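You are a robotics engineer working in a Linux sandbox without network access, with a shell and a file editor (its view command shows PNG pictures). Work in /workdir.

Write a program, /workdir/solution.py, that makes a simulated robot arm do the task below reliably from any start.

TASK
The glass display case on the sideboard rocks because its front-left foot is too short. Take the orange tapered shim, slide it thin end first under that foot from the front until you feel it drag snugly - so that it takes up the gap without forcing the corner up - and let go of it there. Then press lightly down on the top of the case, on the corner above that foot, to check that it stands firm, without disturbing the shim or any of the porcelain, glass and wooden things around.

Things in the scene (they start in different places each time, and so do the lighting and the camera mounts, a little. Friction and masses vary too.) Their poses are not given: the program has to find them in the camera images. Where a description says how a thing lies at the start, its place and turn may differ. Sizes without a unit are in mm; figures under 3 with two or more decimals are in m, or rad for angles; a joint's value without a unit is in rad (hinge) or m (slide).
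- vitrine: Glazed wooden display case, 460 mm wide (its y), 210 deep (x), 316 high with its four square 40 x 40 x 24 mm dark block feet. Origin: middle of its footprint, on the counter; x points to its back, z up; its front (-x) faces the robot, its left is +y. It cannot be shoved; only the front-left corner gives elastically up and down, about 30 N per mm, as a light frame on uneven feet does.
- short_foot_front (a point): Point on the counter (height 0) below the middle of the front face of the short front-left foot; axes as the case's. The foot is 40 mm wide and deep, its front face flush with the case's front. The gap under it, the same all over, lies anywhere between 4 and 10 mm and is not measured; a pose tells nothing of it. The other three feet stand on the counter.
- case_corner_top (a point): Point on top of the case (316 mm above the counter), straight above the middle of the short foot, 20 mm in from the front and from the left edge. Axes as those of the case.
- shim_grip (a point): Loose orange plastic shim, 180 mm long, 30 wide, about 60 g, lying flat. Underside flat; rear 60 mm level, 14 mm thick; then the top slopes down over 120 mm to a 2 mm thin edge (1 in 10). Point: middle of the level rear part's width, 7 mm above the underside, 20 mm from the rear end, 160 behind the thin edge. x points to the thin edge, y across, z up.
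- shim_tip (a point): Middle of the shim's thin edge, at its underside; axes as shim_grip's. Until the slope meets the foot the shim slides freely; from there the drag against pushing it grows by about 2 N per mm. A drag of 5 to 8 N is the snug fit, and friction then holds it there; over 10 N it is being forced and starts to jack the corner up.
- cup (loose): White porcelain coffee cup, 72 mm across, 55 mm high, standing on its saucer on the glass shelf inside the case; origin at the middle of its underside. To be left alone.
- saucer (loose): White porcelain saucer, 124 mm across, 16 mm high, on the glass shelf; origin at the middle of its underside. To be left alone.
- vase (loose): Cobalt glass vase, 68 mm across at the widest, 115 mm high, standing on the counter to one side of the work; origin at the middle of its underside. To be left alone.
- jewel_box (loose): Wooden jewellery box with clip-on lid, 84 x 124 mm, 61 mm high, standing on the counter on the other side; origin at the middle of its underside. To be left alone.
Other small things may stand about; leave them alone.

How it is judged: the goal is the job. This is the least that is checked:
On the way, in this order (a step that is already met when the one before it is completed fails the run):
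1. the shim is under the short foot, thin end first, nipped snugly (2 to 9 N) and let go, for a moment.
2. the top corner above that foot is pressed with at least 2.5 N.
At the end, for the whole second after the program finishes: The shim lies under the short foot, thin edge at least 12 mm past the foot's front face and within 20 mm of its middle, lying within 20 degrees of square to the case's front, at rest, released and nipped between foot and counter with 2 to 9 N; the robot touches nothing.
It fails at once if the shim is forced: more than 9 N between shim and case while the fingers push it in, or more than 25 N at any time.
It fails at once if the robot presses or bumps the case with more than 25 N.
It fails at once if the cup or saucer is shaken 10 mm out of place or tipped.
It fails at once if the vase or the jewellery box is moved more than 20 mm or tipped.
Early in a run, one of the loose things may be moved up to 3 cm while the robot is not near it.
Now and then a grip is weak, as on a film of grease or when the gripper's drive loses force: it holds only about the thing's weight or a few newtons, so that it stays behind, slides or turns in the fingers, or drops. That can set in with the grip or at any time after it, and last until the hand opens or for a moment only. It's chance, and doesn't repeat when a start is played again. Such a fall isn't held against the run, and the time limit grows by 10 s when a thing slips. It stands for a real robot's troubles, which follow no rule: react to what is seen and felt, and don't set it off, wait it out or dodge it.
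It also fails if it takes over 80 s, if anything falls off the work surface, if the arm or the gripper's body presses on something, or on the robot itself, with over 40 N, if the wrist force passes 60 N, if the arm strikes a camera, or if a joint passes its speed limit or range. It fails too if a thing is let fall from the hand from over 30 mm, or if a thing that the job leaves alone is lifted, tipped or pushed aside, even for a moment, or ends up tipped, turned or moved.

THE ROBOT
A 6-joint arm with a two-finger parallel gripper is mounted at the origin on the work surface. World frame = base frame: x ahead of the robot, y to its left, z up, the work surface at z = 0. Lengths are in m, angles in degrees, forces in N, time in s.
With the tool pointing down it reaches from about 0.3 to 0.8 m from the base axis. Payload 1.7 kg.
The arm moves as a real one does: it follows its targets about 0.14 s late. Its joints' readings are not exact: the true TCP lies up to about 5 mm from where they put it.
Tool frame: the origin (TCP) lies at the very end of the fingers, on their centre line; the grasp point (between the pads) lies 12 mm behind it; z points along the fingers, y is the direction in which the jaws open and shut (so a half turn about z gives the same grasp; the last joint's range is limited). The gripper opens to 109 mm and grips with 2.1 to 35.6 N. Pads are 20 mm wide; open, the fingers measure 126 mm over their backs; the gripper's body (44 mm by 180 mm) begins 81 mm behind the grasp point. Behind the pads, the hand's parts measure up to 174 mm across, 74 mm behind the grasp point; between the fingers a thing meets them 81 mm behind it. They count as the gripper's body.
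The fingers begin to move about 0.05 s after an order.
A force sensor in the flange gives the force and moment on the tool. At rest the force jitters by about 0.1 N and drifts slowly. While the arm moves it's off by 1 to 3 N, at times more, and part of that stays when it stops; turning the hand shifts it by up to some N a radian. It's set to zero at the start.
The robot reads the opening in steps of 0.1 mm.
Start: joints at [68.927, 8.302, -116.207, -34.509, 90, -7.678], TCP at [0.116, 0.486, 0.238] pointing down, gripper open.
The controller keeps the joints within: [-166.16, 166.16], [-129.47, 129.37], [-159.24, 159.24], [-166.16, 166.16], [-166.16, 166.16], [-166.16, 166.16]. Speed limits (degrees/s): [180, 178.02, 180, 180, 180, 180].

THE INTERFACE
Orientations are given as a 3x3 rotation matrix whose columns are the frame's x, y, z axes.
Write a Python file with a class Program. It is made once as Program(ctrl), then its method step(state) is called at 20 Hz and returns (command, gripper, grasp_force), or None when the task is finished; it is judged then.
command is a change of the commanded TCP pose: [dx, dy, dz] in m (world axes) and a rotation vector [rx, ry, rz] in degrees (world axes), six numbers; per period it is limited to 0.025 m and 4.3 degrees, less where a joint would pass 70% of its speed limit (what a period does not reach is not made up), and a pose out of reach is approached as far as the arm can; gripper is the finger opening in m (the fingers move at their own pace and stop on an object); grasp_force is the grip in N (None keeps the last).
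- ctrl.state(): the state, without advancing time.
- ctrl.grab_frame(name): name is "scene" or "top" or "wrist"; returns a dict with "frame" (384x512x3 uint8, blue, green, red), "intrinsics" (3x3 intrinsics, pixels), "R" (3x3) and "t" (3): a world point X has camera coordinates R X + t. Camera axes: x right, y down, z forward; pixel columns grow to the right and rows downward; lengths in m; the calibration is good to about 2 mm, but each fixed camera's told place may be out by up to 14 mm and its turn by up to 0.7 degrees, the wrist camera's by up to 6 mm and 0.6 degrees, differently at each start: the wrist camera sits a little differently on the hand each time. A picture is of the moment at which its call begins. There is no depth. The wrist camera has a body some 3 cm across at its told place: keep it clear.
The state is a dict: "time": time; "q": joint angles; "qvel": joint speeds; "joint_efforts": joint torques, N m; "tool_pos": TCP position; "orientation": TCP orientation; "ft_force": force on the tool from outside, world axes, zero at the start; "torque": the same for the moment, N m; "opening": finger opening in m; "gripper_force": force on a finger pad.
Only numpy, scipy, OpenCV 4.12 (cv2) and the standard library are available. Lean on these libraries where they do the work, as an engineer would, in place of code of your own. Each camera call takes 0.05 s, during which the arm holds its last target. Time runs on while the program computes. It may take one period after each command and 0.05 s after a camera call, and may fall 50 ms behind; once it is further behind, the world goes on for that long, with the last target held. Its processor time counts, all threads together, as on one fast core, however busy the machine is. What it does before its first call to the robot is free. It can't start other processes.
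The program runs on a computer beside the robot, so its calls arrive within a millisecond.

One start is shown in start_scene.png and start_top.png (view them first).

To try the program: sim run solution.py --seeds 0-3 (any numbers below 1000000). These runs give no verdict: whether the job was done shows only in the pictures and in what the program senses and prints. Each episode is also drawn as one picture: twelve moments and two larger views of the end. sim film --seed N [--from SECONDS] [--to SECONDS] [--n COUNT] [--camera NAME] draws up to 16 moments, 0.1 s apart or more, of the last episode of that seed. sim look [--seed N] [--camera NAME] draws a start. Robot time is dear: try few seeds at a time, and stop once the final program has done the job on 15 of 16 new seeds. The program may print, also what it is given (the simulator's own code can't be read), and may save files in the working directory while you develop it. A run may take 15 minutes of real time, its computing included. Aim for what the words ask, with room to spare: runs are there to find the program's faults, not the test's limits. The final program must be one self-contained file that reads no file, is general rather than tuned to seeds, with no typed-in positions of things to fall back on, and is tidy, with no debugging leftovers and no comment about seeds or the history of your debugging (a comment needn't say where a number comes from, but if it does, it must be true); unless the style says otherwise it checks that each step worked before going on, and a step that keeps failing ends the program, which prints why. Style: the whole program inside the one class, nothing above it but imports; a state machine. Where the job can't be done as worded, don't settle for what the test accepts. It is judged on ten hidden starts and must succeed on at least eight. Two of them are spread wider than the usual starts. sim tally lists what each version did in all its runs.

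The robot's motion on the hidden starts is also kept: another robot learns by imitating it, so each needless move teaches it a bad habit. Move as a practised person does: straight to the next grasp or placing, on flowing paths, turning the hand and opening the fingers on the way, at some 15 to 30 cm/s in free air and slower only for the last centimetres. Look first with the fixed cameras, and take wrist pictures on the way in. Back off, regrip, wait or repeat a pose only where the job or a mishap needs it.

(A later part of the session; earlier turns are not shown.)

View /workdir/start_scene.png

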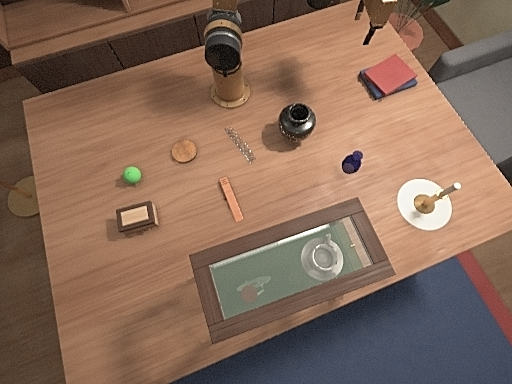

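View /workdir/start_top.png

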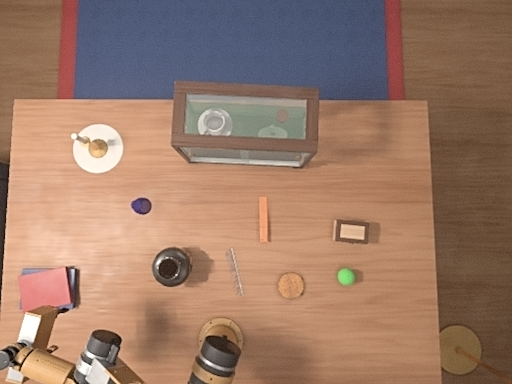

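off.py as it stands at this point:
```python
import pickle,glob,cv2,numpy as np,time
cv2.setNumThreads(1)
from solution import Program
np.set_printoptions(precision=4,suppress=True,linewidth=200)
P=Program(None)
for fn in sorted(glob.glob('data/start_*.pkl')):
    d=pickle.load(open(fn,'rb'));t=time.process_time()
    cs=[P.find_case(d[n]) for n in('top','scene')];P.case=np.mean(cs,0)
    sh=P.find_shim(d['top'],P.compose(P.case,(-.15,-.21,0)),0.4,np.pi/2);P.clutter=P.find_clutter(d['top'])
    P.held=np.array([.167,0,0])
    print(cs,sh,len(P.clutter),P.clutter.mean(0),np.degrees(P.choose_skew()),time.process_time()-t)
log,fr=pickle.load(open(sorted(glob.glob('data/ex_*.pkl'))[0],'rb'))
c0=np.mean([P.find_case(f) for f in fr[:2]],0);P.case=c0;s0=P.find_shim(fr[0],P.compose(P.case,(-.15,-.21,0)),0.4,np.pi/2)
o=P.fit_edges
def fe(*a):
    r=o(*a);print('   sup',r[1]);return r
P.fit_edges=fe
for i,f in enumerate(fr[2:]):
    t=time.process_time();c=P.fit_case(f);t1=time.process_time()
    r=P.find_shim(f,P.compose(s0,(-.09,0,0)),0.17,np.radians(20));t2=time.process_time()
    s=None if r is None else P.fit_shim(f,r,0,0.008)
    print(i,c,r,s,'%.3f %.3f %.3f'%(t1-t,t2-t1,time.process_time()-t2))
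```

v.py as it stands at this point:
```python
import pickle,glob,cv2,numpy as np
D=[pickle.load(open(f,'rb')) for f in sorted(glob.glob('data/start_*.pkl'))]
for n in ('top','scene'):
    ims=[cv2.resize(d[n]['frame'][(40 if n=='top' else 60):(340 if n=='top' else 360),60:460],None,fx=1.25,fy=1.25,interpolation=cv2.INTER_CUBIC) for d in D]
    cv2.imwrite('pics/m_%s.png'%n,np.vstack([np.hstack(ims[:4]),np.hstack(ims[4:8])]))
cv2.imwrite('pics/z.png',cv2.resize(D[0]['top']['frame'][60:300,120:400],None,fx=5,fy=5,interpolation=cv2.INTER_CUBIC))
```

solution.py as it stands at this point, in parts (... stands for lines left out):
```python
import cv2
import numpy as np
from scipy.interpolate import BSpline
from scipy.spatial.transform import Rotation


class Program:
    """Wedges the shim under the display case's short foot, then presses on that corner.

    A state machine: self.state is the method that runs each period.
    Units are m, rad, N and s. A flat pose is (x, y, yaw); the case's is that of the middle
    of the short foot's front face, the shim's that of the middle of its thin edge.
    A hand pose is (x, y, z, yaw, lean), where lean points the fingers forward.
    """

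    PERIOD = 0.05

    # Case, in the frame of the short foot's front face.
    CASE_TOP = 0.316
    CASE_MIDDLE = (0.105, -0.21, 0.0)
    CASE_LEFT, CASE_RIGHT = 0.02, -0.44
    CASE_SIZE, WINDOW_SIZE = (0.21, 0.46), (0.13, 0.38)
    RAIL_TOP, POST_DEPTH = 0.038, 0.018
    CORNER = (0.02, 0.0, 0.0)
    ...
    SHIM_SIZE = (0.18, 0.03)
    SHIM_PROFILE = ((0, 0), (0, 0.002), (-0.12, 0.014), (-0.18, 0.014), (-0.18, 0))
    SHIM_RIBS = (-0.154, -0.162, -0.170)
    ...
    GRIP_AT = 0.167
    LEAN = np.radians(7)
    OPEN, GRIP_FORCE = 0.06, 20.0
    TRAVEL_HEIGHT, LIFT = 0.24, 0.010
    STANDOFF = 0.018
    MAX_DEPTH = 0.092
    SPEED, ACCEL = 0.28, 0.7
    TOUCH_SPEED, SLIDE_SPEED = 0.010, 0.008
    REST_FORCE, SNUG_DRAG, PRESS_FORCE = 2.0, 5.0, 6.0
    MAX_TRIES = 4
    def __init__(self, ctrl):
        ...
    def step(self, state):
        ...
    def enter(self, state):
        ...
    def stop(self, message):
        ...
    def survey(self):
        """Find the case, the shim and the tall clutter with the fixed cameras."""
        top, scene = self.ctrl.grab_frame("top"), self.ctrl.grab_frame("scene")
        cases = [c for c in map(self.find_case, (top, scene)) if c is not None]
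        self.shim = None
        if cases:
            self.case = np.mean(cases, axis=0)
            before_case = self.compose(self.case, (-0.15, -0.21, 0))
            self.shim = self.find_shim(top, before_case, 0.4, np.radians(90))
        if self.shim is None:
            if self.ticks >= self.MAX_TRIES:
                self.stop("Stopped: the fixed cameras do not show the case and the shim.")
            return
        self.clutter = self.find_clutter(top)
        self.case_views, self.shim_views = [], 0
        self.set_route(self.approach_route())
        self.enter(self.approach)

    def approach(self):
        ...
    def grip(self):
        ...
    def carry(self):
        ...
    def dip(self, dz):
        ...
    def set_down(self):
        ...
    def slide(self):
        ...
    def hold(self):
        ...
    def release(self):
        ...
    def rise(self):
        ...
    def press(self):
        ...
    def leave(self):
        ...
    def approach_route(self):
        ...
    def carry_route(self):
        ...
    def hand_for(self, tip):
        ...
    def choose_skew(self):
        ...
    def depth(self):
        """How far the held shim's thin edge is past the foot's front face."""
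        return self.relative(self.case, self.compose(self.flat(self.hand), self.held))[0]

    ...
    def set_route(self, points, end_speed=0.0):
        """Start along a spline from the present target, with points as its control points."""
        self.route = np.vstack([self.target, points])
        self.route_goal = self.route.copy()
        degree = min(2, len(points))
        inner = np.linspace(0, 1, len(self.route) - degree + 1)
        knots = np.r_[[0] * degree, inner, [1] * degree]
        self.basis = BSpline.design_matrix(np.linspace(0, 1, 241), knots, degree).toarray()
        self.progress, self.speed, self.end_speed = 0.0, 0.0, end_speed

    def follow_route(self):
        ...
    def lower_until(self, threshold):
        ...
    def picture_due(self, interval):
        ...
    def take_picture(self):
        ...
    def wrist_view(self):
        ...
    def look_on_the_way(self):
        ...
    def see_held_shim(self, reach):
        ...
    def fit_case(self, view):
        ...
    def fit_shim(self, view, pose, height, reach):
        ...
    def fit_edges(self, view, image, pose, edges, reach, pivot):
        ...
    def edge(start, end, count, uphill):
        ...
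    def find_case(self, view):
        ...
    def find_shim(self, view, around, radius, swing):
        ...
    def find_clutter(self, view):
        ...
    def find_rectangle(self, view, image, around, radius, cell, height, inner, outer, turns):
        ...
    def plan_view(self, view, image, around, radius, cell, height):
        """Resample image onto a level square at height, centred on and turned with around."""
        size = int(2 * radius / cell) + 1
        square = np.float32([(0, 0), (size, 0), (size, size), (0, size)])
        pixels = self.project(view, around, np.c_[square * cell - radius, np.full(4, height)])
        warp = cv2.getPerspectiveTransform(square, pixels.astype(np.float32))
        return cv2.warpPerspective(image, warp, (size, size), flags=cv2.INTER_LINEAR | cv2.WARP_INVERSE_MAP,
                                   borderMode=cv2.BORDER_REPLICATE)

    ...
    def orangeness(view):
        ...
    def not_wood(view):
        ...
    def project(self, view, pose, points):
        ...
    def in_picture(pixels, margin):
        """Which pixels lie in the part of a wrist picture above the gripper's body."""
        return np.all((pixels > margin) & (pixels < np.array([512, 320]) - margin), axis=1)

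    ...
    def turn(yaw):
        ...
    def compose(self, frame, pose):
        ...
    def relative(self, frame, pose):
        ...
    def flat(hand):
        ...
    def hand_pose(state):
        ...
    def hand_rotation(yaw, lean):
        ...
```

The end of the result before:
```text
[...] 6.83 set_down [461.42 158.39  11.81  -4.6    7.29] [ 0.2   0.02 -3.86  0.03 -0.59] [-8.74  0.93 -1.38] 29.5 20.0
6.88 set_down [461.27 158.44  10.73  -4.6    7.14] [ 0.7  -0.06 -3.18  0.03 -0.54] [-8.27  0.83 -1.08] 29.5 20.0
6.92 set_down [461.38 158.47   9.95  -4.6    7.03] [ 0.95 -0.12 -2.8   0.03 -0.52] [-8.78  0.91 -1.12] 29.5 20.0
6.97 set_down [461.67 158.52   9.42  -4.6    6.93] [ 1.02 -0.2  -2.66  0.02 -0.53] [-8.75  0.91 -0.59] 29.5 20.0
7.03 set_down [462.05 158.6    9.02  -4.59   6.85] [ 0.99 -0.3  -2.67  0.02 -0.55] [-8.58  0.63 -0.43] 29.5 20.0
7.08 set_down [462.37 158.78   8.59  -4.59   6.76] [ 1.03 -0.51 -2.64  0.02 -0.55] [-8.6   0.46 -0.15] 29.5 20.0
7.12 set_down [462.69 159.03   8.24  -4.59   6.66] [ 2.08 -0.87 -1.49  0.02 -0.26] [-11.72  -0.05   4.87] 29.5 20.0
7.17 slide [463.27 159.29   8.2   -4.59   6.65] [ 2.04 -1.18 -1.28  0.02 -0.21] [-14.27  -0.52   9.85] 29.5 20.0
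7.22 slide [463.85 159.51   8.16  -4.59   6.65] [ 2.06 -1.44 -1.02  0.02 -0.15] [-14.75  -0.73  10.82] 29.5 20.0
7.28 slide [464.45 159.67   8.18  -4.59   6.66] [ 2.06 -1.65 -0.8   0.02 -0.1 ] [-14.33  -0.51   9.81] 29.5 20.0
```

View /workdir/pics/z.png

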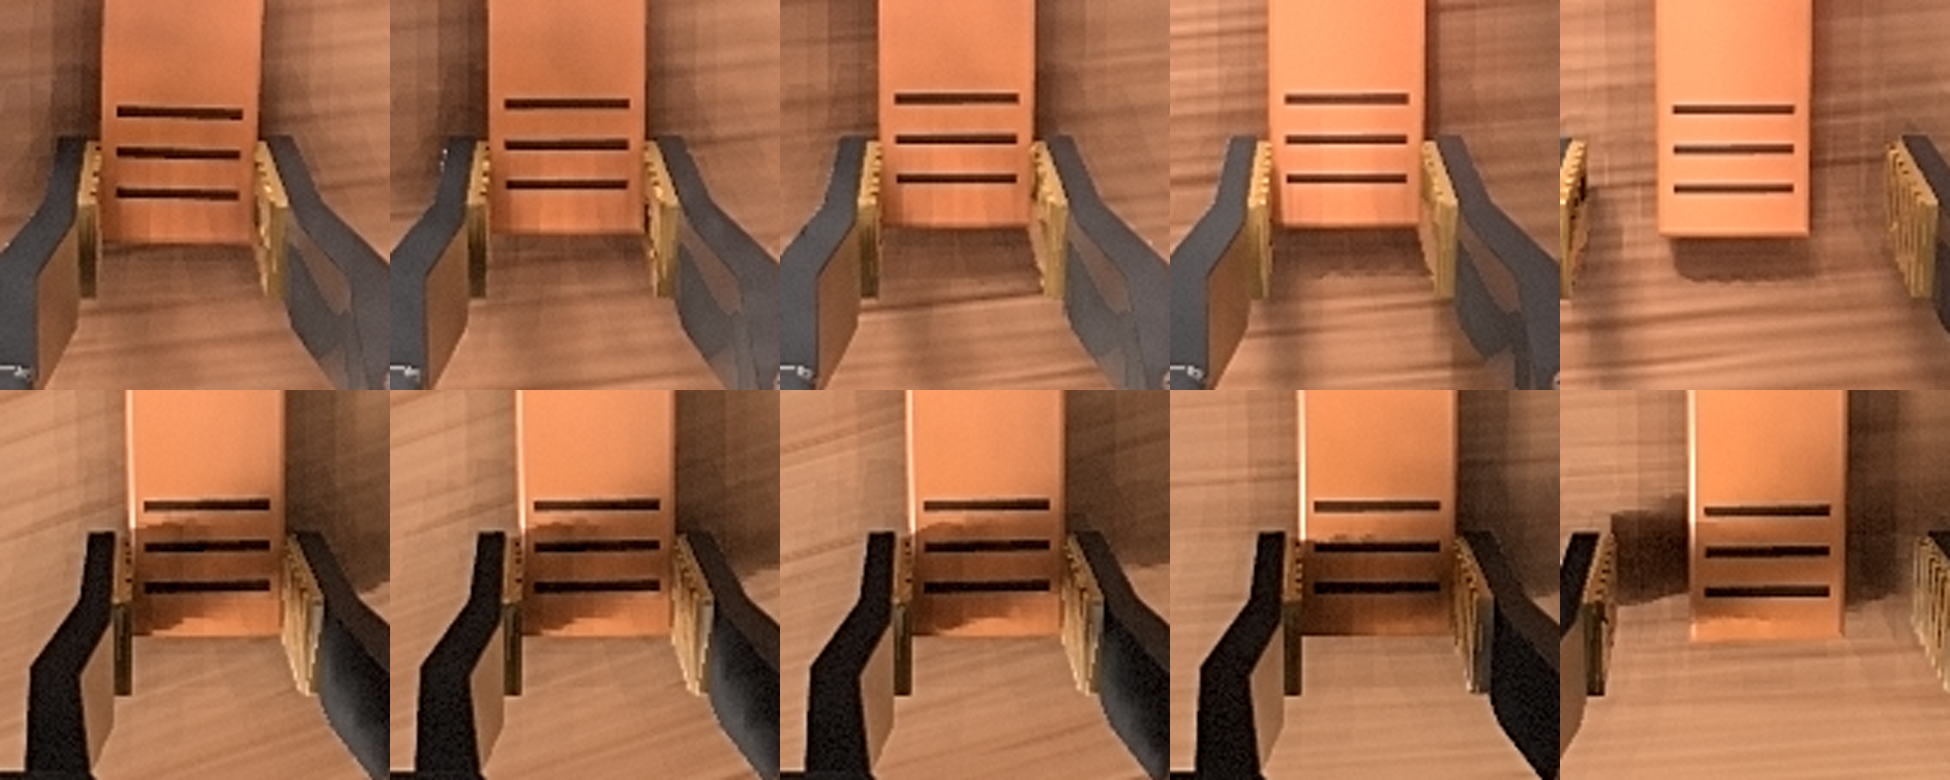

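```bash
cd /workdir; cat > solution.py <<'E'
import cv2
import numpy as np
from scipy.interpolate import BSpline
from scipy.spatial.transform import Rotation


class Program:
    """Wedges the shim under the display case's short foot, then presses on that corner.

    A state machine; self.state is the method that runs each period:
        survey > approach > grip > carry > set_down > slide > snug > release > rise > press > leave
    After a mishap: reopen > (search >) approach.

    Units are m, rad, N and s. A flat pose is (x, y, yaw): the case's is that of the middle of
    the short foot's front face, the shim's that of the middle of its thin edge. A hand pose is
    (x, y, z, yaw, lean), where lean points the fingers forward.
    """

    PERIOD = 0.05
    ARM_LAG = 0.14
    WRIST_BEHIND, WRIST_ABOVE = 0.23, 0.20   # the wrist's pitch joint, from the fingertips

    # The case, in its own frame.
    CASE_SIZE, WINDOW_SIZE = (0.21, 0.46), (0.13, 0.38)
    CASE_MIDDLE = (0.105, -0.21)
    CASE_LEFT, CASE_RIGHT, CASE_TOP = 0.02, -0.44, 0.316
    RAIL_TOP, POST_DEPTH = 0.038, 0.018
    CORNER = (0.02, 0.0, 0.0)

    # The shim, in its own frame. Three dark ribs cross the top of its thick end.
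    SHIM_SIZE, SHIM_TOP = (0.18, 0.03), 0.014
    SHIM_PROFILE = ((0, 0), (0, 0.002), (-0.12, 0.014), (-0.18, 0.014), (-0.18, 0))
    RIBS_AT, RIB_PITCH, RIB_SIZE = -0.162, 0.008, (0.002, 0.024)

    # A grip far back and a slight lean keep the wrist camera off the case.
    GRIP_AT, GRIP_HEIGHT, LEAN = 0.168, 0.003, np.radians(7)
    NEAREST_TO_CASE = 0.074
    OPEN, RELEASED, GRIP_FORCE = 0.056, 0.046, 20.0
    TRAVEL_HEIGHT, LIFT, STANDOFF = 0.24, 0.009, 0.018
    MIN_DEPTH = 0.012

    SPEED, ACCEL = 0.28, 0.7
    ENTRY_SPEED, SLIDE_SPEED, TOUCH_SPEED = 0.020, 0.012, 0.010
    REST_FORCE, FIRST_DRAG, SNUG_DRAG, PRESS_FORCE = 2.5, 1.0, 5.3, 6.0
    MAX_MISHAPS = 4

    def __init__(self, ctrl):
        self.ctrl = ctrl
        self.state, self.ticks = self.survey, 0
        self.now, self.dt = None, self.PERIOD
        self.opening = self.OPEN
        self.forces = []
        self.last_picture = -np.inf
        self.case_views = []
        self.friction = 0.5
        self.mishaps = 0

    def step(self, state):
        self.hand = self.hand_pose(state)
        if self.now is None:
            self.target = self.hand.copy()
            self.sent = np.array(state["tool_pos"]), np.array(state["orientation"])
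        else:
            self.dt = np.clip(state["time"] - self.now["time"], self.PERIOD, 1.5 * self.PERIOD)
        self.now = state
        self.forces.append(np.array(state["ft_force"]))
        self.ticks += 1
        self.state()
        if self.state is None:
            return None
        position, rotation = self.target[:3].copy(), self.hand_rotation(*self.target[3:])
        turn = Rotation.from_matrix(rotation @ self.sent[1].T).as_rotvec(degrees=True)
        command = np.r_[position - self.sent[0], turn]
        self.sent = position, rotation
        return command, self.opening, self.GRIP_FORCE

    def enter(self, state):
        self.state, self.ticks = state, 0

    def stop(self, message):
        print(message)
        self.state = None

    def retry(self, reason, state):
        """Go on with state after a mishap, or give up if there have been too many."""
        self.mishaps += 1
        if self.mishaps > self.MAX_MISHAPS:
            self.stop(f"Giving up: {reason}.")
        else:
            print(f"Trying again: {reason}.")
            self.enter(state)

    # ------------------------------------------------------------------ states

    def survey(self):
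        """Find the case, the shim and the bulky clutter with the fixed cameras."""
        top, scene = self.ctrl.grab_frame("top"), self.ctrl.grab_frame("scene")
        cases = [case for case in map(self.find_case, (top, scene)) if case is not None]
        if not cases:
            return self.retry("the fixed cameras do not show the case", self.survey)
        self.case = np.mean(cases, axis=0)
        in_front = self.compose(self.case, (-0.15, self.CASE_MIDDLE[1], 0))
        self.shim = self.find_shim(top, in_front, 0.42, np.radians(88))
        if self.shim is None:
            return self.retry("the top camera does not show the shim", self.survey)
        self.clutter = self.find_clutter(top, cases[0])
        self.shim_seen = False
        self.set_route(self.approach_route())
        self.enter(self.approach)

    def approach(self):
        """Sweep past the foot and down round the shim's thick end, looking at both on the way."""
        self.opening = self.OPEN
        if self.hand[2] < 0.09 and not (self.shim_seen and self.case_views):
            return self.retry("the wrist camera has not seen the foot and the shim's thick end", self.search)
        if self.follow_route():
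            return self.enter(self.grip)
        close = self.case_views or np.linalg.norm(self.hand[:2] - self.case[:2]) < 0.27
        if close and self.hand[2] > 0.06 and self.picture_due(0.25):
            view = self.take_picture()
            self.see_case(view)
            self.see_shim(view, 0.06, np.radians(20))
            self.route_goal[1:] = self.approach_route()[1 - len(self.route):]

    def grip(self):
        """Close on the shim, and check that it sits where it should between the fingers."""
        if self.ticks <= 3:
            self.zero_force()
            return
        self.opening = 0.0
        closing = self.now["opening"] > self.SHIM_SIZE[1] + 0.002
        if closing and self.ticks < 20:
            return
        self.rest_height, self.rest_target = self.hand[2], self.target[2]
        self.held = self.gripped = np.array([self.GRIP_AT, 0.0, 0.0])
        if not self.track_held_shim():
            return self.retry("the fingers missed the shim", self.reopen)
        self.gripped = self.held
        depth, side, skew = self.relative(self.case, self.shim)
        if depth > -1.5 * self.STANDOFF and abs(side - depth * skew) < 0.008 and abs(skew) < np.radians(16):
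            self.enter(self.set_down if depth < 0 else self.snug)
        else:
            self.start_carry()
        self.free_samples, self.free_drag = [], 0.4

    def carry(self):
        """Carry the shim low over the counter to just in front of the foot."""
        if self.follow_route():
            return self.enter(self.set_down)
        if self.picture_due(0.3):
            if not self.track_held_shim() or self.slip() > 0.008:
                return self.retry("the shim slipped on the way", self.reopen)
            self.route_goal[-2:] = self.carry_route()[-2:]

    def set_down(self):
        """Lay the shim on the counter, thin edge first, while starting towards the foot."""
        if self.ticks <= 4:
            self.zero_force()
        elif self.feel()[1] > 0.8 * self.REST_FORCE:
            self.dip(-0.0004)
            sagged = self.hand[2] > self.rest_height + 0.004
            self.rest_height = self.hand[2]
            if sagged or not self.track_held_shim() or abs(self.held[0] - self.GRIP_AT) > 0.006:
                return self.retry("the shim has shifted in the fingers", self.reopen)
            self.gripped = self.held
            return self.enter(self.slide)
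        elif self.hand[2] < self.rest_height - 0.006:
            return self.retry("the shim does not reach the counter", self.reopen)
        if self.target[2] > self.rest_target + 0.003:
            self.target[2] -= self.TOUCH_SPEED * self.PERIOD
        else:
            self.dip(0.004 * self.PERIOD)
            self.advance(0.008 * self.PERIOD * (self.depth() < -0.008))

    def slide(self):
        """Slide the shim in along the counter until its slope meets the foot."""
        self.learn_free_sliding()
        if self.ticks > 8 and self.drag() > self.FIRST_DRAG:
            self.advance(-0.8 * self.ARM_LAG * self.SLIDE_SPEED)
            return self.enter(self.snug)
        self.push(self.ENTRY_SPEED if self.depth() < 0.004 else self.SLIDE_SPEED)

    def snug(self):
        """Creep on until the drag is that of a snug fit."""
        drag = self.drag()
        if self.ticks == 1:
            self.creep_from = self.depth()
        if drag > self.SNUG_DRAG and self.feel()[1] > 1.0:
            if self.depth() < self.MIN_DEPTH:
                self.start_carry()
                return self.retry("the shim met something before it was under the foot", self.carry)
            self.fit = drag
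            self.enter(self.release)
        elif drag > self.SNUG_DRAG:
            self.dip(0.001 * self.PERIOD)
        elif drag < 0.6 * self.FIRST_DRAG and self.depth() > self.creep_from + 0.002:
            self.enter(self.slide)
        elif self.ticks > 200:
            self.retry("the drag does not build up", self.reopen)
        else:
            self.push(np.clip(0.0007 * (self.SNUG_DRAG + 0.7 - drag), 0.0007, 0.003))

    def release(self):
        """Let go, and check that the shim has stayed where it was."""
        if self.ticks == 1:
            if not self.track_held_shim() or self.slip() > 0.0015:
                return self.retry("the shim slid in the fingers", self.reopen)
            self.opening = self.RELEASED
        elif self.now["opening"] > self.RELEASED - 0.005:
            shim = self.find_ribs(self.take_picture(), self.shim, 0.0, 0.012)
            if shim is None or self.relative(self.shim, shim)[0] < -0.001:
                return self.retry("the shim moved as it was let go", self.reopen)
            self.set_route(self.corner_route(), self.TOUCH_SPEED)
            self.enter(self.rise)
        elif self.ticks > 40:
            self.stop("Giving up: the fingers do not open.")

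    def rise(self):
        """Go up and over to the corner, shutting the fingers on the way."""
        if self.hand[2] > 0.06:
            self.opening = 0.0
        if self.follow_route():
            self.enter(self.press)

    def press(self):
        """Come down on the corner and bear on it lightly for a moment."""
        if self.ticks <= 4:
            self.zero_force()
            self.touched_at, self.pressed = None, 0
        load = self.forces[-1][2] - self.zero[2]
        if self.touched_at is None and load < 2.5:
            self.target[2] -= self.TOUCH_SPEED * self.PERIOD
            if self.hand[2] < self.CASE_TOP - 0.012:
                self.finish("Giving up: the fingers did not meet the top of the case.")
            return
        if self.touched_at is None:
            self.touched_at = self.hand[2]
            self.target[2] += 0.6 * self.ARM_LAG * self.TOUCH_SPEED
        self.dip(0.0002 * self.PERIOD * (self.PRESS_FORCE - load))
        self.pressed += load > 0.7 * self.PRESS_FORCE
        if self.touched_at - self.hand[2] > 0.002 or self.ticks > 120:
            self.finish("The corner does not stand firm under a light press.")
        elif self.pressed >= 8:
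            self.finish(f"Done: shim snug at a drag of {self.fit:.1f} N, corner firm under {load:.1f} N.")

    def leave(self):
        """Lift clear of the case and end."""
        self.follow_route()
        if self.hand[2] > self.target[2] - 0.003 and self.progress == len(self.basis) - 1:
            self.stop(self.outcome)

    def reopen(self):
        """Let the shim lie, and take it again at once if it is still between the fingers."""
        self.opening = self.OPEN
        if self.ticks < 7:
            return
        if self.see_shim(self.take_picture(), 0.0, np.radians(8)):
            ahead, side, yaw = self.relative(self.flat(self.hand), self.grasp())
            if abs(ahead) < 0.03 and abs(side) < 0.008 and abs(yaw) < np.radians(8):
                self.set_route(self.approach_route()[-1:])
                return self.enter(self.approach)
        self.enter(self.search)

    def search(self):
        """Rise for a wider view of the shim."""
        if self.ticks == 1:
            self.set_route([np.r_[self.target[:2], 0.17, self.target[3], self.LEAN]])
        if not self.follow_route() or self.hand[2] < self.target[2] - 0.02:
            return
        if not self.see_shim(self.take_picture(), 0.16, np.radians(72)):
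            return self.retry("the wrist camera does not show the shim's thick end", self.search)
        self.set_route(self.approach_route()[-2 if self.case_views else 0:])
        self.enter(self.approach)

    def start_carry(self):
        self.skew = self.choose_skew()
        self.set_route(self.carry_route())
        self.enter(self.carry)

    def finish(self, outcome):
        self.outcome = outcome
        self.set_route([self.target + (0, 0, 0.035, 0, 0)])
        self.enter(self.leave)

    # ------------------------------------------------------------------ sliding by feel

    def zero_force(self):
        self.zero = np.median(self.forces[-4:], axis=0)

    def feel(self):
        """The forces that push the hand back and up."""
        force = np.mean(self.forces[-2:], axis=0) - self.zero
        return -force[:2] @ self.heading(), force[2]

    def drag(self):
        """The drag of the nip alone: what is felt, less that of sliding on the counter."""
        back, up = self.feel()
        return back - self.friction * up - self.free_drag

    def learn_free_sliding(self):
        """Fit the counter's friction and the sensor's offset to all but the newest samples."""
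        self.free_samples.append(self.feel())
        if len(self.free_samples) > 6:
            back, up = np.transpose(self.free_samples[:-4])
            spread = up - up.mean()
            prior_friction, prior_weight = 0.5, 10.0
            self.friction = (spread @ back + prior_weight * prior_friction) / (spread @ spread + prior_weight)
            self.free_drag = np.median((back - self.friction * up)[-20:])

    def push(self, speed):
        """Push the shim on for one period, resting it lightly on the counter and watching for slip."""
        if -self.relative(self.case, self.flat(self.hand))[0] < self.NEAREST_TO_CASE:
            self.start_carry()
            return self.retry("the shim is in as far as it can go and is not snug", self.carry)
        self.advance(speed * self.PERIOD)
        wanted = self.REST_FORCE + max(self.drag(), 0)
        self.dip(0.00018 * self.PERIOD * (wanted - self.feel()[1]))
        if self.picture_due(0.4) and (not self.track_held_shim() or self.slip() > 0.0015):
            self.retry("the shim slid in the fingers", self.reopen)

    def advance(self, distance):
        self.target[:2] += distance * self.heading()

    def dip(self, drop):
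        """Lower the fingertips with the wrist's pitch joint alone; the shoulder sticks in small moves."""
        angle = drop / self.WRIST_BEHIND
        self.advance(-angle * self.WRIST_ABOVE)
        self.target[[2, 4]] -= drop, angle

    # ------------------------------------------------------------------ routes

    def grasp(self):
        return self.compose(self.shim, (-self.GRIP_AT, 0, 0))

    def approach_route(self):
        grasp = self.grasp()
        back, side, _ = self.relative(self.case, grasp)
        view = self.compose(self.case, (-0.18, 0.10, 0))
        above = self.compose(self.case, (np.clip(back, -0.19, -0.15), side, 0))
        return np.array([[*view[:2], self.TRAVEL_HEIGHT, view[2], 1.5 * self.LEAN],
                         [*above[:2], self.TRAVEL_HEIGHT - 0.03, grasp[2], 1.5 * self.LEAN],
                         [*grasp[:2], 0.07, grasp[2], self.LEAN],
                         [*grasp[:2], self.GRIP_HEIGHT, grasp[2], self.LEAN]])

    def carry_route(self):
        """Draw the thin edge clear of the case, then bring it round to the foot."""
        start = self.relative(self.case, self.shim)
        clear = self.compose(start, (-max(start[0] + self.STANDOFF, 0) / max(np.cos(start[2]), 0.5), 0, 0))
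        entry = self.compose((0, 0, self.skew), (-self.STANDOFF, 0, 0))
        last_lift = 0.002 if self.slip() < 0.0008 else self.LIFT
        route = []
        for tip, lift in ((clear, self.LIFT), (0.85 * clear + 0.15 * entry, self.LIFT),
                          (entry, self.LIFT), (entry, last_lift)):
            x, y, yaw = self.hand_for(self.compose(self.case, tip))
            route.append([x, y, self.rest_target + lift, yaw, self.LEAN])
        return np.array(route)

    def corner_route(self):
        # The held shim was truly centred, so its seen offset is the wrist camera's own error.
        corner = self.compose(self.case, np.subtract(self.CORNER, (0, self.held[1], 0)))
        places = ((self.target, 0.15), (self.target, self.CASE_TOP + 0.055),
                  (corner, self.CASE_TOP + 0.055), (corner, self.CASE_TOP + 0.005))
        return [[*place[:2], z, self.target[3], self.LEAN] for place, z in places]

    def choose_skew(self):
        """The least angle off square at which the gripper's body has room beside the clutter."""
        skews = np.radians([0, 3, -3, 6, -6, 9, -9, 12, -12])
        body_middle, body_half_size, ample = (-0.013, 0, 0), (0.025, 0.09), 0.025
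        room = np.full(len(skews), ample)
        for i, skew in enumerate(skews):
            for depth in (-self.STANDOFF, 0.03, 0.08):
                body = self.compose(self.hand_for(self.compose((0, 0, skew), (depth, 0, 0))), body_middle)
                outside = np.abs((self.clutter - body[:2]) @ self.turn(body[2])) - body_half_size
                gaps = np.linalg.norm(np.maximum(outside, 0), axis=1) + np.minimum(outside.max(axis=1), 0)
                room[i] = gaps.min(initial=room[i])
        return skews[np.argmax(room)]

    def hand_for(self, tip):
        """The flat pose of the hand that puts the held shim's thin edge at tip."""
        return self.compose(tip, self.relative(self.held, (0, 0, 0)))

    def set_route(self, points, end_speed=0.0):
        """Start along a spline from the present target, with points as its control points."""
        self.route = np.vstack([self.target, points])
        self.route_goal = self.route.copy()
        degree = min(2, len(points))
        knots = np.r_[[0] * degree, np.linspace(0, 1, len(self.route) - degree + 1), [1] * degree]
        self.basis = BSpline.design_matrix(np.linspace(0, 1, 241), knots, degree).toarray()
        self.progress, self.speed, self.end_speed = 0.0, 0.0, end_speed

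    def follow_route(self):
        """Go on for one period, easing the control points towards route_goal. True at the end."""
        self.route += 0.3 * (self.route_goal - self.route)
        path = self.basis @ self.route
        chords = np.diff(path, axis=0) * (1, 1, 1, 0.15, 0.15)
        lengths = np.linalg.norm(chords, axis=1) + 1e-9
        bends = np.linalg.norm(np.diff(chords / lengths[:, None], axis=0), axis=1) / lengths[1:]
        squared_limit = np.r_[np.inf, self.ACCEL / (bends + 1e-6), self.end_speed ** 2]
        along, index = np.r_[0, np.cumsum(lengths)], np.arange(len(path))
        here = np.interp(self.progress, index, along)
        ahead = along >= here
        braking = 1.5 * self.ACCEL * np.maximum(along[ahead] - here - self.speed * self.dt, 0)
        allowed = max(np.sqrt(np.min(squared_limit[ahead] + braking)), 0.02)
        self.speed = min(self.SPEED, self.speed + self.ACCEL * self.dt, allowed)
        self.progress = np.interp(here + self.speed * self.dt, along, index)
        self.target = np.array([np.interp(self.progress, index, column) for column in path.T])
        return self.progress == index[-1]

    # ------------------------------------------------------------------ wrist camera

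    def picture_due(self, interval):
        return self.now["time"] - self.last_picture >= interval - 1e-3

    def take_picture(self):
        self.last_picture = self.now["time"]
        return self.ctrl.grab_frame("wrist")

    def see_case(self, view):
        """Refine the case's pose from its left front post and the top of its front rail."""
        eye = -np.transpose(view["R"]) @ view["t"]
        side = self.relative(self.case, eye)[1]
        x = self.POST_DEPTH if side > self.CASE_LEFT else 0.0
        post = self.edge((x, self.CASE_LEFT, 0.02), (x, self.CASE_LEFT, 0.2), 30, (0, 1, 0))
        rail = self.edge((0, 0, self.RAIL_TOP), (0, self.CASE_RIGHT + 0.02, self.RAIL_TOP), 40, (0, 0, 1))
        if not self.in_picture(self.project(view, self.case, post[0][:8]), 15).all():
            return
        pose, support = self.fit_edges(view, self.brightness(view) / 0.2, self.case, (post, rail), 0.036, (0, -0.1))
        if support.min() > 0.45:
            self.case_views.append((pose, 1 / (0.05 ** 2 + side ** 2)))
            poses, weights = zip(*self.case_views)
            self.case = np.average(poses, axis=0, weights=weights)

    def see_shim(self, view, reach, swing):
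        """Find the lying shim near where it was: its place by the ribs, its turn by its sides."""
        middle = self.compose(self.shim, (-self.SHIM_SIZE[0] / 2, 0, 0))
        pose = self.find_shim(view, middle, 0.11 + reach, swing) if reach else self.shim
        pose = None if pose is None else self.find_ribs(view, pose, 0.0, 0.04)
        if pose is None:
            return False
        half = self.SHIM_SIZE[1] / 2
        corners = np.array([(x, y, z) for x, z in self.SHIM_PROFILE for y in (-half, half)])
        hull = corners[cv2.convexHull(self.project(view, pose, corners).astype(np.float32),
                                      returnPoints=False).ravel()]
        sides = [self.edge(a, b, 20, (0, -a[1], 0))
                 for a, b in zip(hull, np.roll(hull, 1, axis=0)) if a[1] == b[1] and a[0] != b[0]]
        fitted, support = self.fit_edges(view, self.redness(view) / 6, pose, sides, 0.002, (self.RIBS_AT, 0))
        if support.mean() < 0.3:
            return False
        ribs = self.compose(pose, (self.RIBS_AT, 0, fitted[2] - pose[2]))
        self.shim, self.shim_seen = self.compose(ribs, (-self.RIBS_AT, 0, 0)), True
        return True

    def track_held_shim(self):
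        """Update where the shim sits in the hand. False if it is not square between the pads."""
        if abs(self.now["opening"] - self.SHIM_SIZE[1]) > 0.003:
            return False
        hand = self.flat(self.hand)
        shim = self.find_ribs(self.take_picture(), self.compose(hand, self.held),
                              self.hand[2] - self.rest_height, 0.02)
        if shim is not None:
            self.shim, self.held = shim, self.relative(hand, shim)
        return shim is not None

    def slip(self):
        return abs(self.held[0] - self.gripped[0])

    def depth(self):
        """How far the held shim's thin edge is past the foot's front face."""
        return self.relative(self.case, self.compose(self.flat(self.hand), self.held))[0]

    def fit_edges(self, view, image, pose, edges, reach, pivot):
        """Shift a model, and turn it about pivot, until image rises most steeply across its edges.

        Returns the pose and, for each edge, the mean rise on a scale of -1 to 1.
        """
        points, tangents, uphill = (np.vstack(part) for part in zip(*edges))
        owner = np.concatenate([np.full(len(edge[0]), i) for i, edge in enumerate(edges)])
        seen = self.in_picture(self.project(view, pose, points), 4)
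        if seen.sum() < 10:
            return pose, np.zeros(len(edges))
        points, tangents, uphill, owner = (part[seen] for part in (points - (*pivot, 0), tangents, uphill, owner))
        counts = np.maximum(np.bincount(owner, minlength=len(edges)), 1)
        pose = self.compose(pose, (*pivot, 0))
        pixels = self.project(view, pose, points)
        normals = (self.project(view, pose, points + 1e-3 * tangents) - pixels)[:, ::-1] * (1, -1)
        rising = self.project(view, pose, points + 1e-3 * uphill) - pixels
        normals *= (np.sign(np.sum(normals * rising, axis=1)) / np.linalg.norm(normals, axis=1))[:, None]
        for blur, span, pitch in ((1.6, reach, 0.002), (1.0, 0.002, 0.0004)):
            slope = cv2.merge(np.gradient(cv2.GaussianBlur(image, (0, 0), blur))[::-1])
            shifts = np.arange(-span, span + pitch / 2, pitch)
            moves = np.stack(np.meshgrid(shifts, shifts, np.arange(-5, 6) * 6 * pitch), axis=-1).reshape(-1, 3)
            pixels = self.project(view, pose, points)
            rates = np.array([self.project(view, self.compose(pose, nudge), points) - pixels
                              for nudge in 1e-4 * np.eye(3)]) / 1e-4
            moved = np.tensordot(np.float32(moves), np.float32(rates), 1) + np.float32(pixels)
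            sampled = cv2.remap(slope, moved, None, cv2.INTER_LINEAR) * np.float32(normals)
            rise = np.tanh(blur * (sampled[..., 0] + sampled[..., 1]))
            best = np.argmax(rise @ np.float32(1 / counts[owner]))
            pose = self.compose(pose, moves[best])
        return self.compose(pose, (-pivot[0], -pivot[1], 0)), np.bincount(owner, rise[best], len(edges)) / counts

    @staticmethod
    def edge(start, end, count, uphill):
        """Points along a model's edge, each with its tangent and the side where the image is higher."""
        tangent = np.subtract(end, start)
        points = start + np.outer((np.arange(count) + 0.5) / count, tangent)
        return points, np.tile(tangent, (count, 1)), np.tile(uphill, (count, 1))

    # ------------------------------------------------------------------ searches in plan view

    def find_case(self, view):
        """Search the arm's reach for the case's top: a grey-green window in a wooden frame."""
        colour = np.log(view["frame"].astype(np.float32) + 8)
        not_wood = np.clip((0.22 - (colour[..., 2] - colour[..., 1])) / 0.14, 0, 1)
        pose, score = self.find_rectangle(view, not_wood, (0.65, 0, 0), 0.6, 0.006, self.CASE_TOP,
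                                          self.WINDOW_SIZE, self.CASE_SIZE, np.radians(np.arange(-30, 31, 2)))
        return self.compose(pose, (-self.CASE_MIDDLE[0], -self.CASE_MIDDLE[1], 0)) if score > 0.55 else None

    def find_shim(self, view, around, radius, swing):
        """Search for an orange bar, taking the end that lies the way around points as the thin one."""
        length, width = self.SHIM_SIZE
        pose, score = self.find_rectangle(view, np.clip(self.redness(view), 30, 100), around, radius, 0.004, 0.01,
                                          self.SHIM_SIZE, (length + 0.024, width + 0.03),
                                          np.arange(-swing, swing + 1e-6, np.radians(4)))
        return self.compose(pose, (length / 2, 0, 0)) if score > 7 else None

    def find_ribs(self, view, shim, lift, reach):
        """Shift the shim's pose onto its ribs, if they are seen within reach."""
        cell, half = 0.0003, 46
        x, y = np.meshgrid(*[np.arange(-half, half + 1) * cell] * 2)
        on_rib = np.abs(np.abs(np.abs(x) - self.RIB_PITCH / 2) - self.RIB_PITCH / 2) < self.RIB_SIZE[0] / 2
        pattern = -np.float32(on_rib & (np.abs(y) < self.RIB_SIZE[1] / 2))
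        radius = reach + half * cell
        plan = self.plan_view(view, self.brightness(view), self.compose(shim, (self.RIBS_AT, 0, 0)),
                              radius, cell, self.SHIM_TOP + lift)
        plan -= cv2.morphologyEx(plan, cv2.MORPH_CLOSE, np.ones((1, 21), np.uint8))
        match = cv2.matchTemplate(plan, cv2.GaussianBlur(pattern, (0, 0), 1.5), cv2.TM_CCOEFF_NORMED)
        _, score, _, place = cv2.minMaxLoc(match)
        return self.compose(shim, (*(np.array(place) * cell - reach), 0)) if score > 0.7 else None

    def find_clutter(self, view, case):
        """Points, in the case's frame, that bulky things cover at the height of the gripper's body."""
        middle, radius, cell = (-0.28, 0, 0), 0.24, 0.004
        plan = self.plan_view(view, self.redness(view), self.compose(case, middle), radius, cell, 0.095)
        disc = cv2.getStructuringElement(cv2.MORPH_ELLIPSE, (11, 11))
        mask = cv2.morphologyEx(np.uint8(plan < 0.48 * np.median(plan)), cv2.MORPH_OPEN, disc)
        return np.argwhere(mask)[:, ::-1] * cell - radius + middle[:2]

    def find_rectangle(self, view, image, around, radius, cell, height, inner, outer, turns):
        """The pose at which the inner rectangle stands out most from its border, and by how much."""
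        plan = self.plan_view(view, image, around, radius, cell, height)
        half = int(np.hypot(*outer) / 2 / cell) + 1
        grid = np.stack(np.meshgrid(*[np.arange(-half, half + 1) * cell] * 2), axis=-1)
        best, pose = -np.inf, None
        for turn in turns:
            offset = np.abs(grid @ self.turn(turn))
            core, whole = (np.clip((np.array(size) / 2 - offset) / cell + 0.5, 0, 1).prod(axis=-1)
                           for size in (inner, outer))
            kernel = core / core.sum() - (whole - core) / (whole - core).sum()
            _, score, _, place = cv2.minMaxLoc(cv2.matchTemplate(plan, np.float32(kernel), cv2.TM_CCORR))
            if score > best:
                best, pose = score, np.r_[(np.array(place) + half) * cell - radius, turn]
        return self.compose(around, pose), best

    def plan_view(self, view, image, around, radius, cell, height):
        """Resample image onto a level square at height, centred on and turned with around."""
        size = int(2 * radius / cell) + 1
        square = np.float32([(0, 0), (size, 0), (size, size), (0, size)])
        pixels = self.project(view, around, np.c_[square * cell - radius, np.full(4, height)])
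        warp = cv2.getPerspectiveTransform(square, np.float32(pixels))
        return cv2.warpPerspective(image, warp, (size, size), flags=cv2.INTER_LINEAR | cv2.WARP_INVERSE_MAP,
                                   borderMode=cv2.BORDER_REPLICATE)

    @staticmethod
    def redness(view):
        return view["frame"][..., 2].astype(np.float32) - view["frame"][..., 1]

    @staticmethod
    def brightness(view):
        return np.log(cv2.cvtColor(view["frame"], cv2.COLOR_BGR2GRAY).astype(np.float32) + 10)

    # ------------------------------------------------------------------ geometry

    def project(self, view, pose, points):
        """The pixels of 3D points that are given in the frame of a flat pose."""
        world = np.c_[points[:, :2] @ self.turn(pose[2]).T + pose[:2], points[:, 2]]
        image = (world @ np.transpose(view["R"]) + view["t"]) @ np.transpose(view["intrinsics"])
        return image[:, :2] / image[:, 2:]

    @staticmethod
    def in_picture(pixels, margin):
        """Which pixels lie in the part of a wrist picture above the gripper's body."""
        return np.all((pixels > margin) & (pixels < np.array([512, 320]) - margin), axis=1)

    @staticmethod
    def turn(yaw):
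        return np.array([[np.cos(yaw), -np.sin(yaw)], [np.sin(yaw), np.cos(yaw)]])

    def compose(self, frame, pose):
        """A flat pose that is given in frame, as seen from outside it."""
        return np.r_[frame[:2] + self.turn(frame[2]) @ pose[:2], frame[2] + pose[2]]

    def relative(self, frame, pose):
        """A flat pose as seen from frame."""
        return np.r_[np.subtract(pose[:2], frame[:2]) @ self.turn(frame[2]), pose[2] - frame[2]]

    def heading(self):
        return self.turn(self.hand[3])[:, 0]

    @staticmethod
    def flat(hand):
        return hand[[0, 1, 3]]

    @staticmethod
    def hand_pose(state):
        x, y, z = np.array(state["orientation"])[:, 0]
        return np.r_[state["tool_pos"], np.arctan2(y, x), np.arcsin(z)]

    @staticmethod
    def hand_rotation(yaw, lean):
        return Rotation.from_euler("ZYX", [yaw, -lean, np.pi]).as_matrix()
E
cat > off.py <<'E'
import pickle,glob,cv2,numpy as np,time,sys
cv2.setNumThreads(1)
from solution import Program
np.set_printoptions(precision=1,suppress=True,linewidth=200)
P=Program(None)
sc=[];o=cv2.minMaxLoc
def mm(a):
    r=o(a);sc.append(r[1]);return r
cv2.minMaxLoc=mm
for fn in sys.argv[1:]:
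    log,fr=pickle.load(open(fn,'rb'));P=Program(None)
    P.case=np.mean([P.find_case(f) for f in fr[:2]],0);P.shim=P.find_shim(fr[0],P.compose(P.case,(-.15,-.21,0)),0.42,np.radians(88))
    P.held=np.array([.168,0,0]);P.rest_height=0.005
    for f in fr[2:]:
        t=time.process_time();P.hand=f['hand']
        if f['state']=='approach':
            n=len(P.case_views);P.see_case(f);ok=P.see_shim(f,.06,np.radians(20))
            print('%.1f'%f['time'],ok,'%.2f'%sc[-1],P.shim*[1e3,1e3,57.3],P.case_views[-1][0]*[1e3,1e3,57.3] if len(P.case_views)>n else None,'%.3f'%(time.process_time()-t))
        elif f['state']!='rise':
            P.now={'opening':.03};P.take_picture=lambda:f;ok=P.track_held_shim()
            print('%.1f'%f['time'],f['state'],ok,'%.2f'%sc[-1],P.held*1e3,'%.3f'%(time.process_time()-t))
ims=[]
for l in open('looks.txt'):
    im=cv2.imread(l.strip());r=P.redness({'frame':im})[150:300,130:250]
    m=cv2.morphologyEx(np.uint8(r<0.48*np.median(r)),cv2.MORPH_OPEN,cv2.getStructuringElement(cv2.MORPH_ELLIPSE,(11,11)))
    c=im[150:300,130:250].copy();c[m>0,1]=200;ims.append(c)
cv2.imwrite('pics/z.png',np.vstack([np.hstack(ims[:10]),np.hstack(ims[10:])]))
E
OMP_NUM_THREADS=1 python3 off.py data/run_10_82864.pkl data/run_11_112148.pkl
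```

View /workdir/pics/z.png

```text
1.7 False 1.27 [615.7 -49.7  -6. ] None 0.007
2.0 True 0.96 [629.5 -70.3  -7.7] None 0.015
2.2 True 0.92 [630.4 -64.6  -5.9] None 0.015
2.5 True 0.93 [653.6 -73.7  -5.9] [645.2 139.4  -6. ] 0.036
2.7 True 0.93 [653.5 -73.7  -6. ] [646.2 142.1  -6.4] 0.029
3.0 True 0.96 [653.4 -72.   -5.4] [645.4 144.3  -6.3] 0.031
3.2 True 0.93 [653.3 -73.   -6. ] [645.6 146.7  -6.3] 0.024
3.5 True 0.92 [653.3 -72.5  -5.9] None 0.013
3.7 True 0.96 [653.4 -72.1  -5.7] None 0.013
4.8 grip True 0.93 [167.5   3.4   0. ] 0.001
5.1 carry True 0.94 [169.4   3.8   0. ] 0.001
5.5 carry True 0.93 [170.4   3.9   0. ] 0.001
5.8 carry True 0.93 [170.5   3.7   0. ] 0.001
6.1 carry True 0.92 [170.3   3.8   0. ] 0.001
6.5 carry True 0.93 [170.4   3.9   0. ] 0.001
7.5 slide True 0.92 [170.5   3.7   0. ] 0.001
8.5 slide True 0.91 [170.6   3.8   0. ] 0.001
9.5 slide True 0.92 [170.4   3.9   0. ] 0.001
10.5 slide True 0.92 [170.5   3.7   0. ] 0.001
11.5 slide True 0.91 [170.6   3.8   0. ] 0.001
12.5 slide True 0.91 [170.4   3.9   0. ] 0.001
14.2 hold True 0.90 [170.5   3.7   0. ] 0.001
14.8 release True 0.91 [168.5   4.4   0. ] 0.001
2.0 False 2.51 [ 628.9 -252.1  -18. ] None 0.007
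2.3 False 4.19 [ 628.9 -252.1  -18. ] None 0.007
2.5 True 0.94 [ 616.9 -255.1  -18.8] None 0.013
2.8 True 0.95 [ 616.4 -254.7  -18.8] [666.2  37.1  -1.6] 0.031
3.0 True 0.95 [ 616.2 -254.2  -18.8] [665.8  39.6  -2. ] 0.030
3.3 True 0.94 [ 619.  -271.   -18.8] [664.1  40.8  -1.7] 0.028
3.5 True 0.94 [ 618.6 -271.2  -19. ] [664.9  43.8  -2. ] 0.024
3.8 True 0.95 [ 618.6 -270.4  -18.8] None 0.013
4.0 True 0.94 [ 618.7 -269.9  -18.7] None 0.013
4.3 True 0.98 [ 618.9 -269.4  -18.4] None 0.013
5.3 grip True 0.93 [166.9  -2.    0. ] 0.001
5.6 carry True 0.94 [167.   -1.9   0. ] 0.001
6.0 carry True 0.94 [167.1  -2.1   0. ] 0.001
6.3 carry True 0.93 [166.9  -2.    0. ] 0.001
6.6 carry True 0.94 [167.   -2.2   0. ] 0.001
7.0 carry True 0.93 [167.1  -2.1   0. ] 0.001
8.0 slide True 0.94 [166.9  -2.    0. ] 0.001
9.0 slide True 0.94 [167.   -2.2   0. ] 0.001
10.0 slide True 0.94 [167.1  -2.1   0. ] 0.001
11.0 slide True 0.94 [166.9  -2.    0. ] 0.001
49.6 hold True 0.94 [167.   -2.2   0. ] 0.001
50.2 release True 0.95 [166.2  -2.1   0. ] 0.001
```

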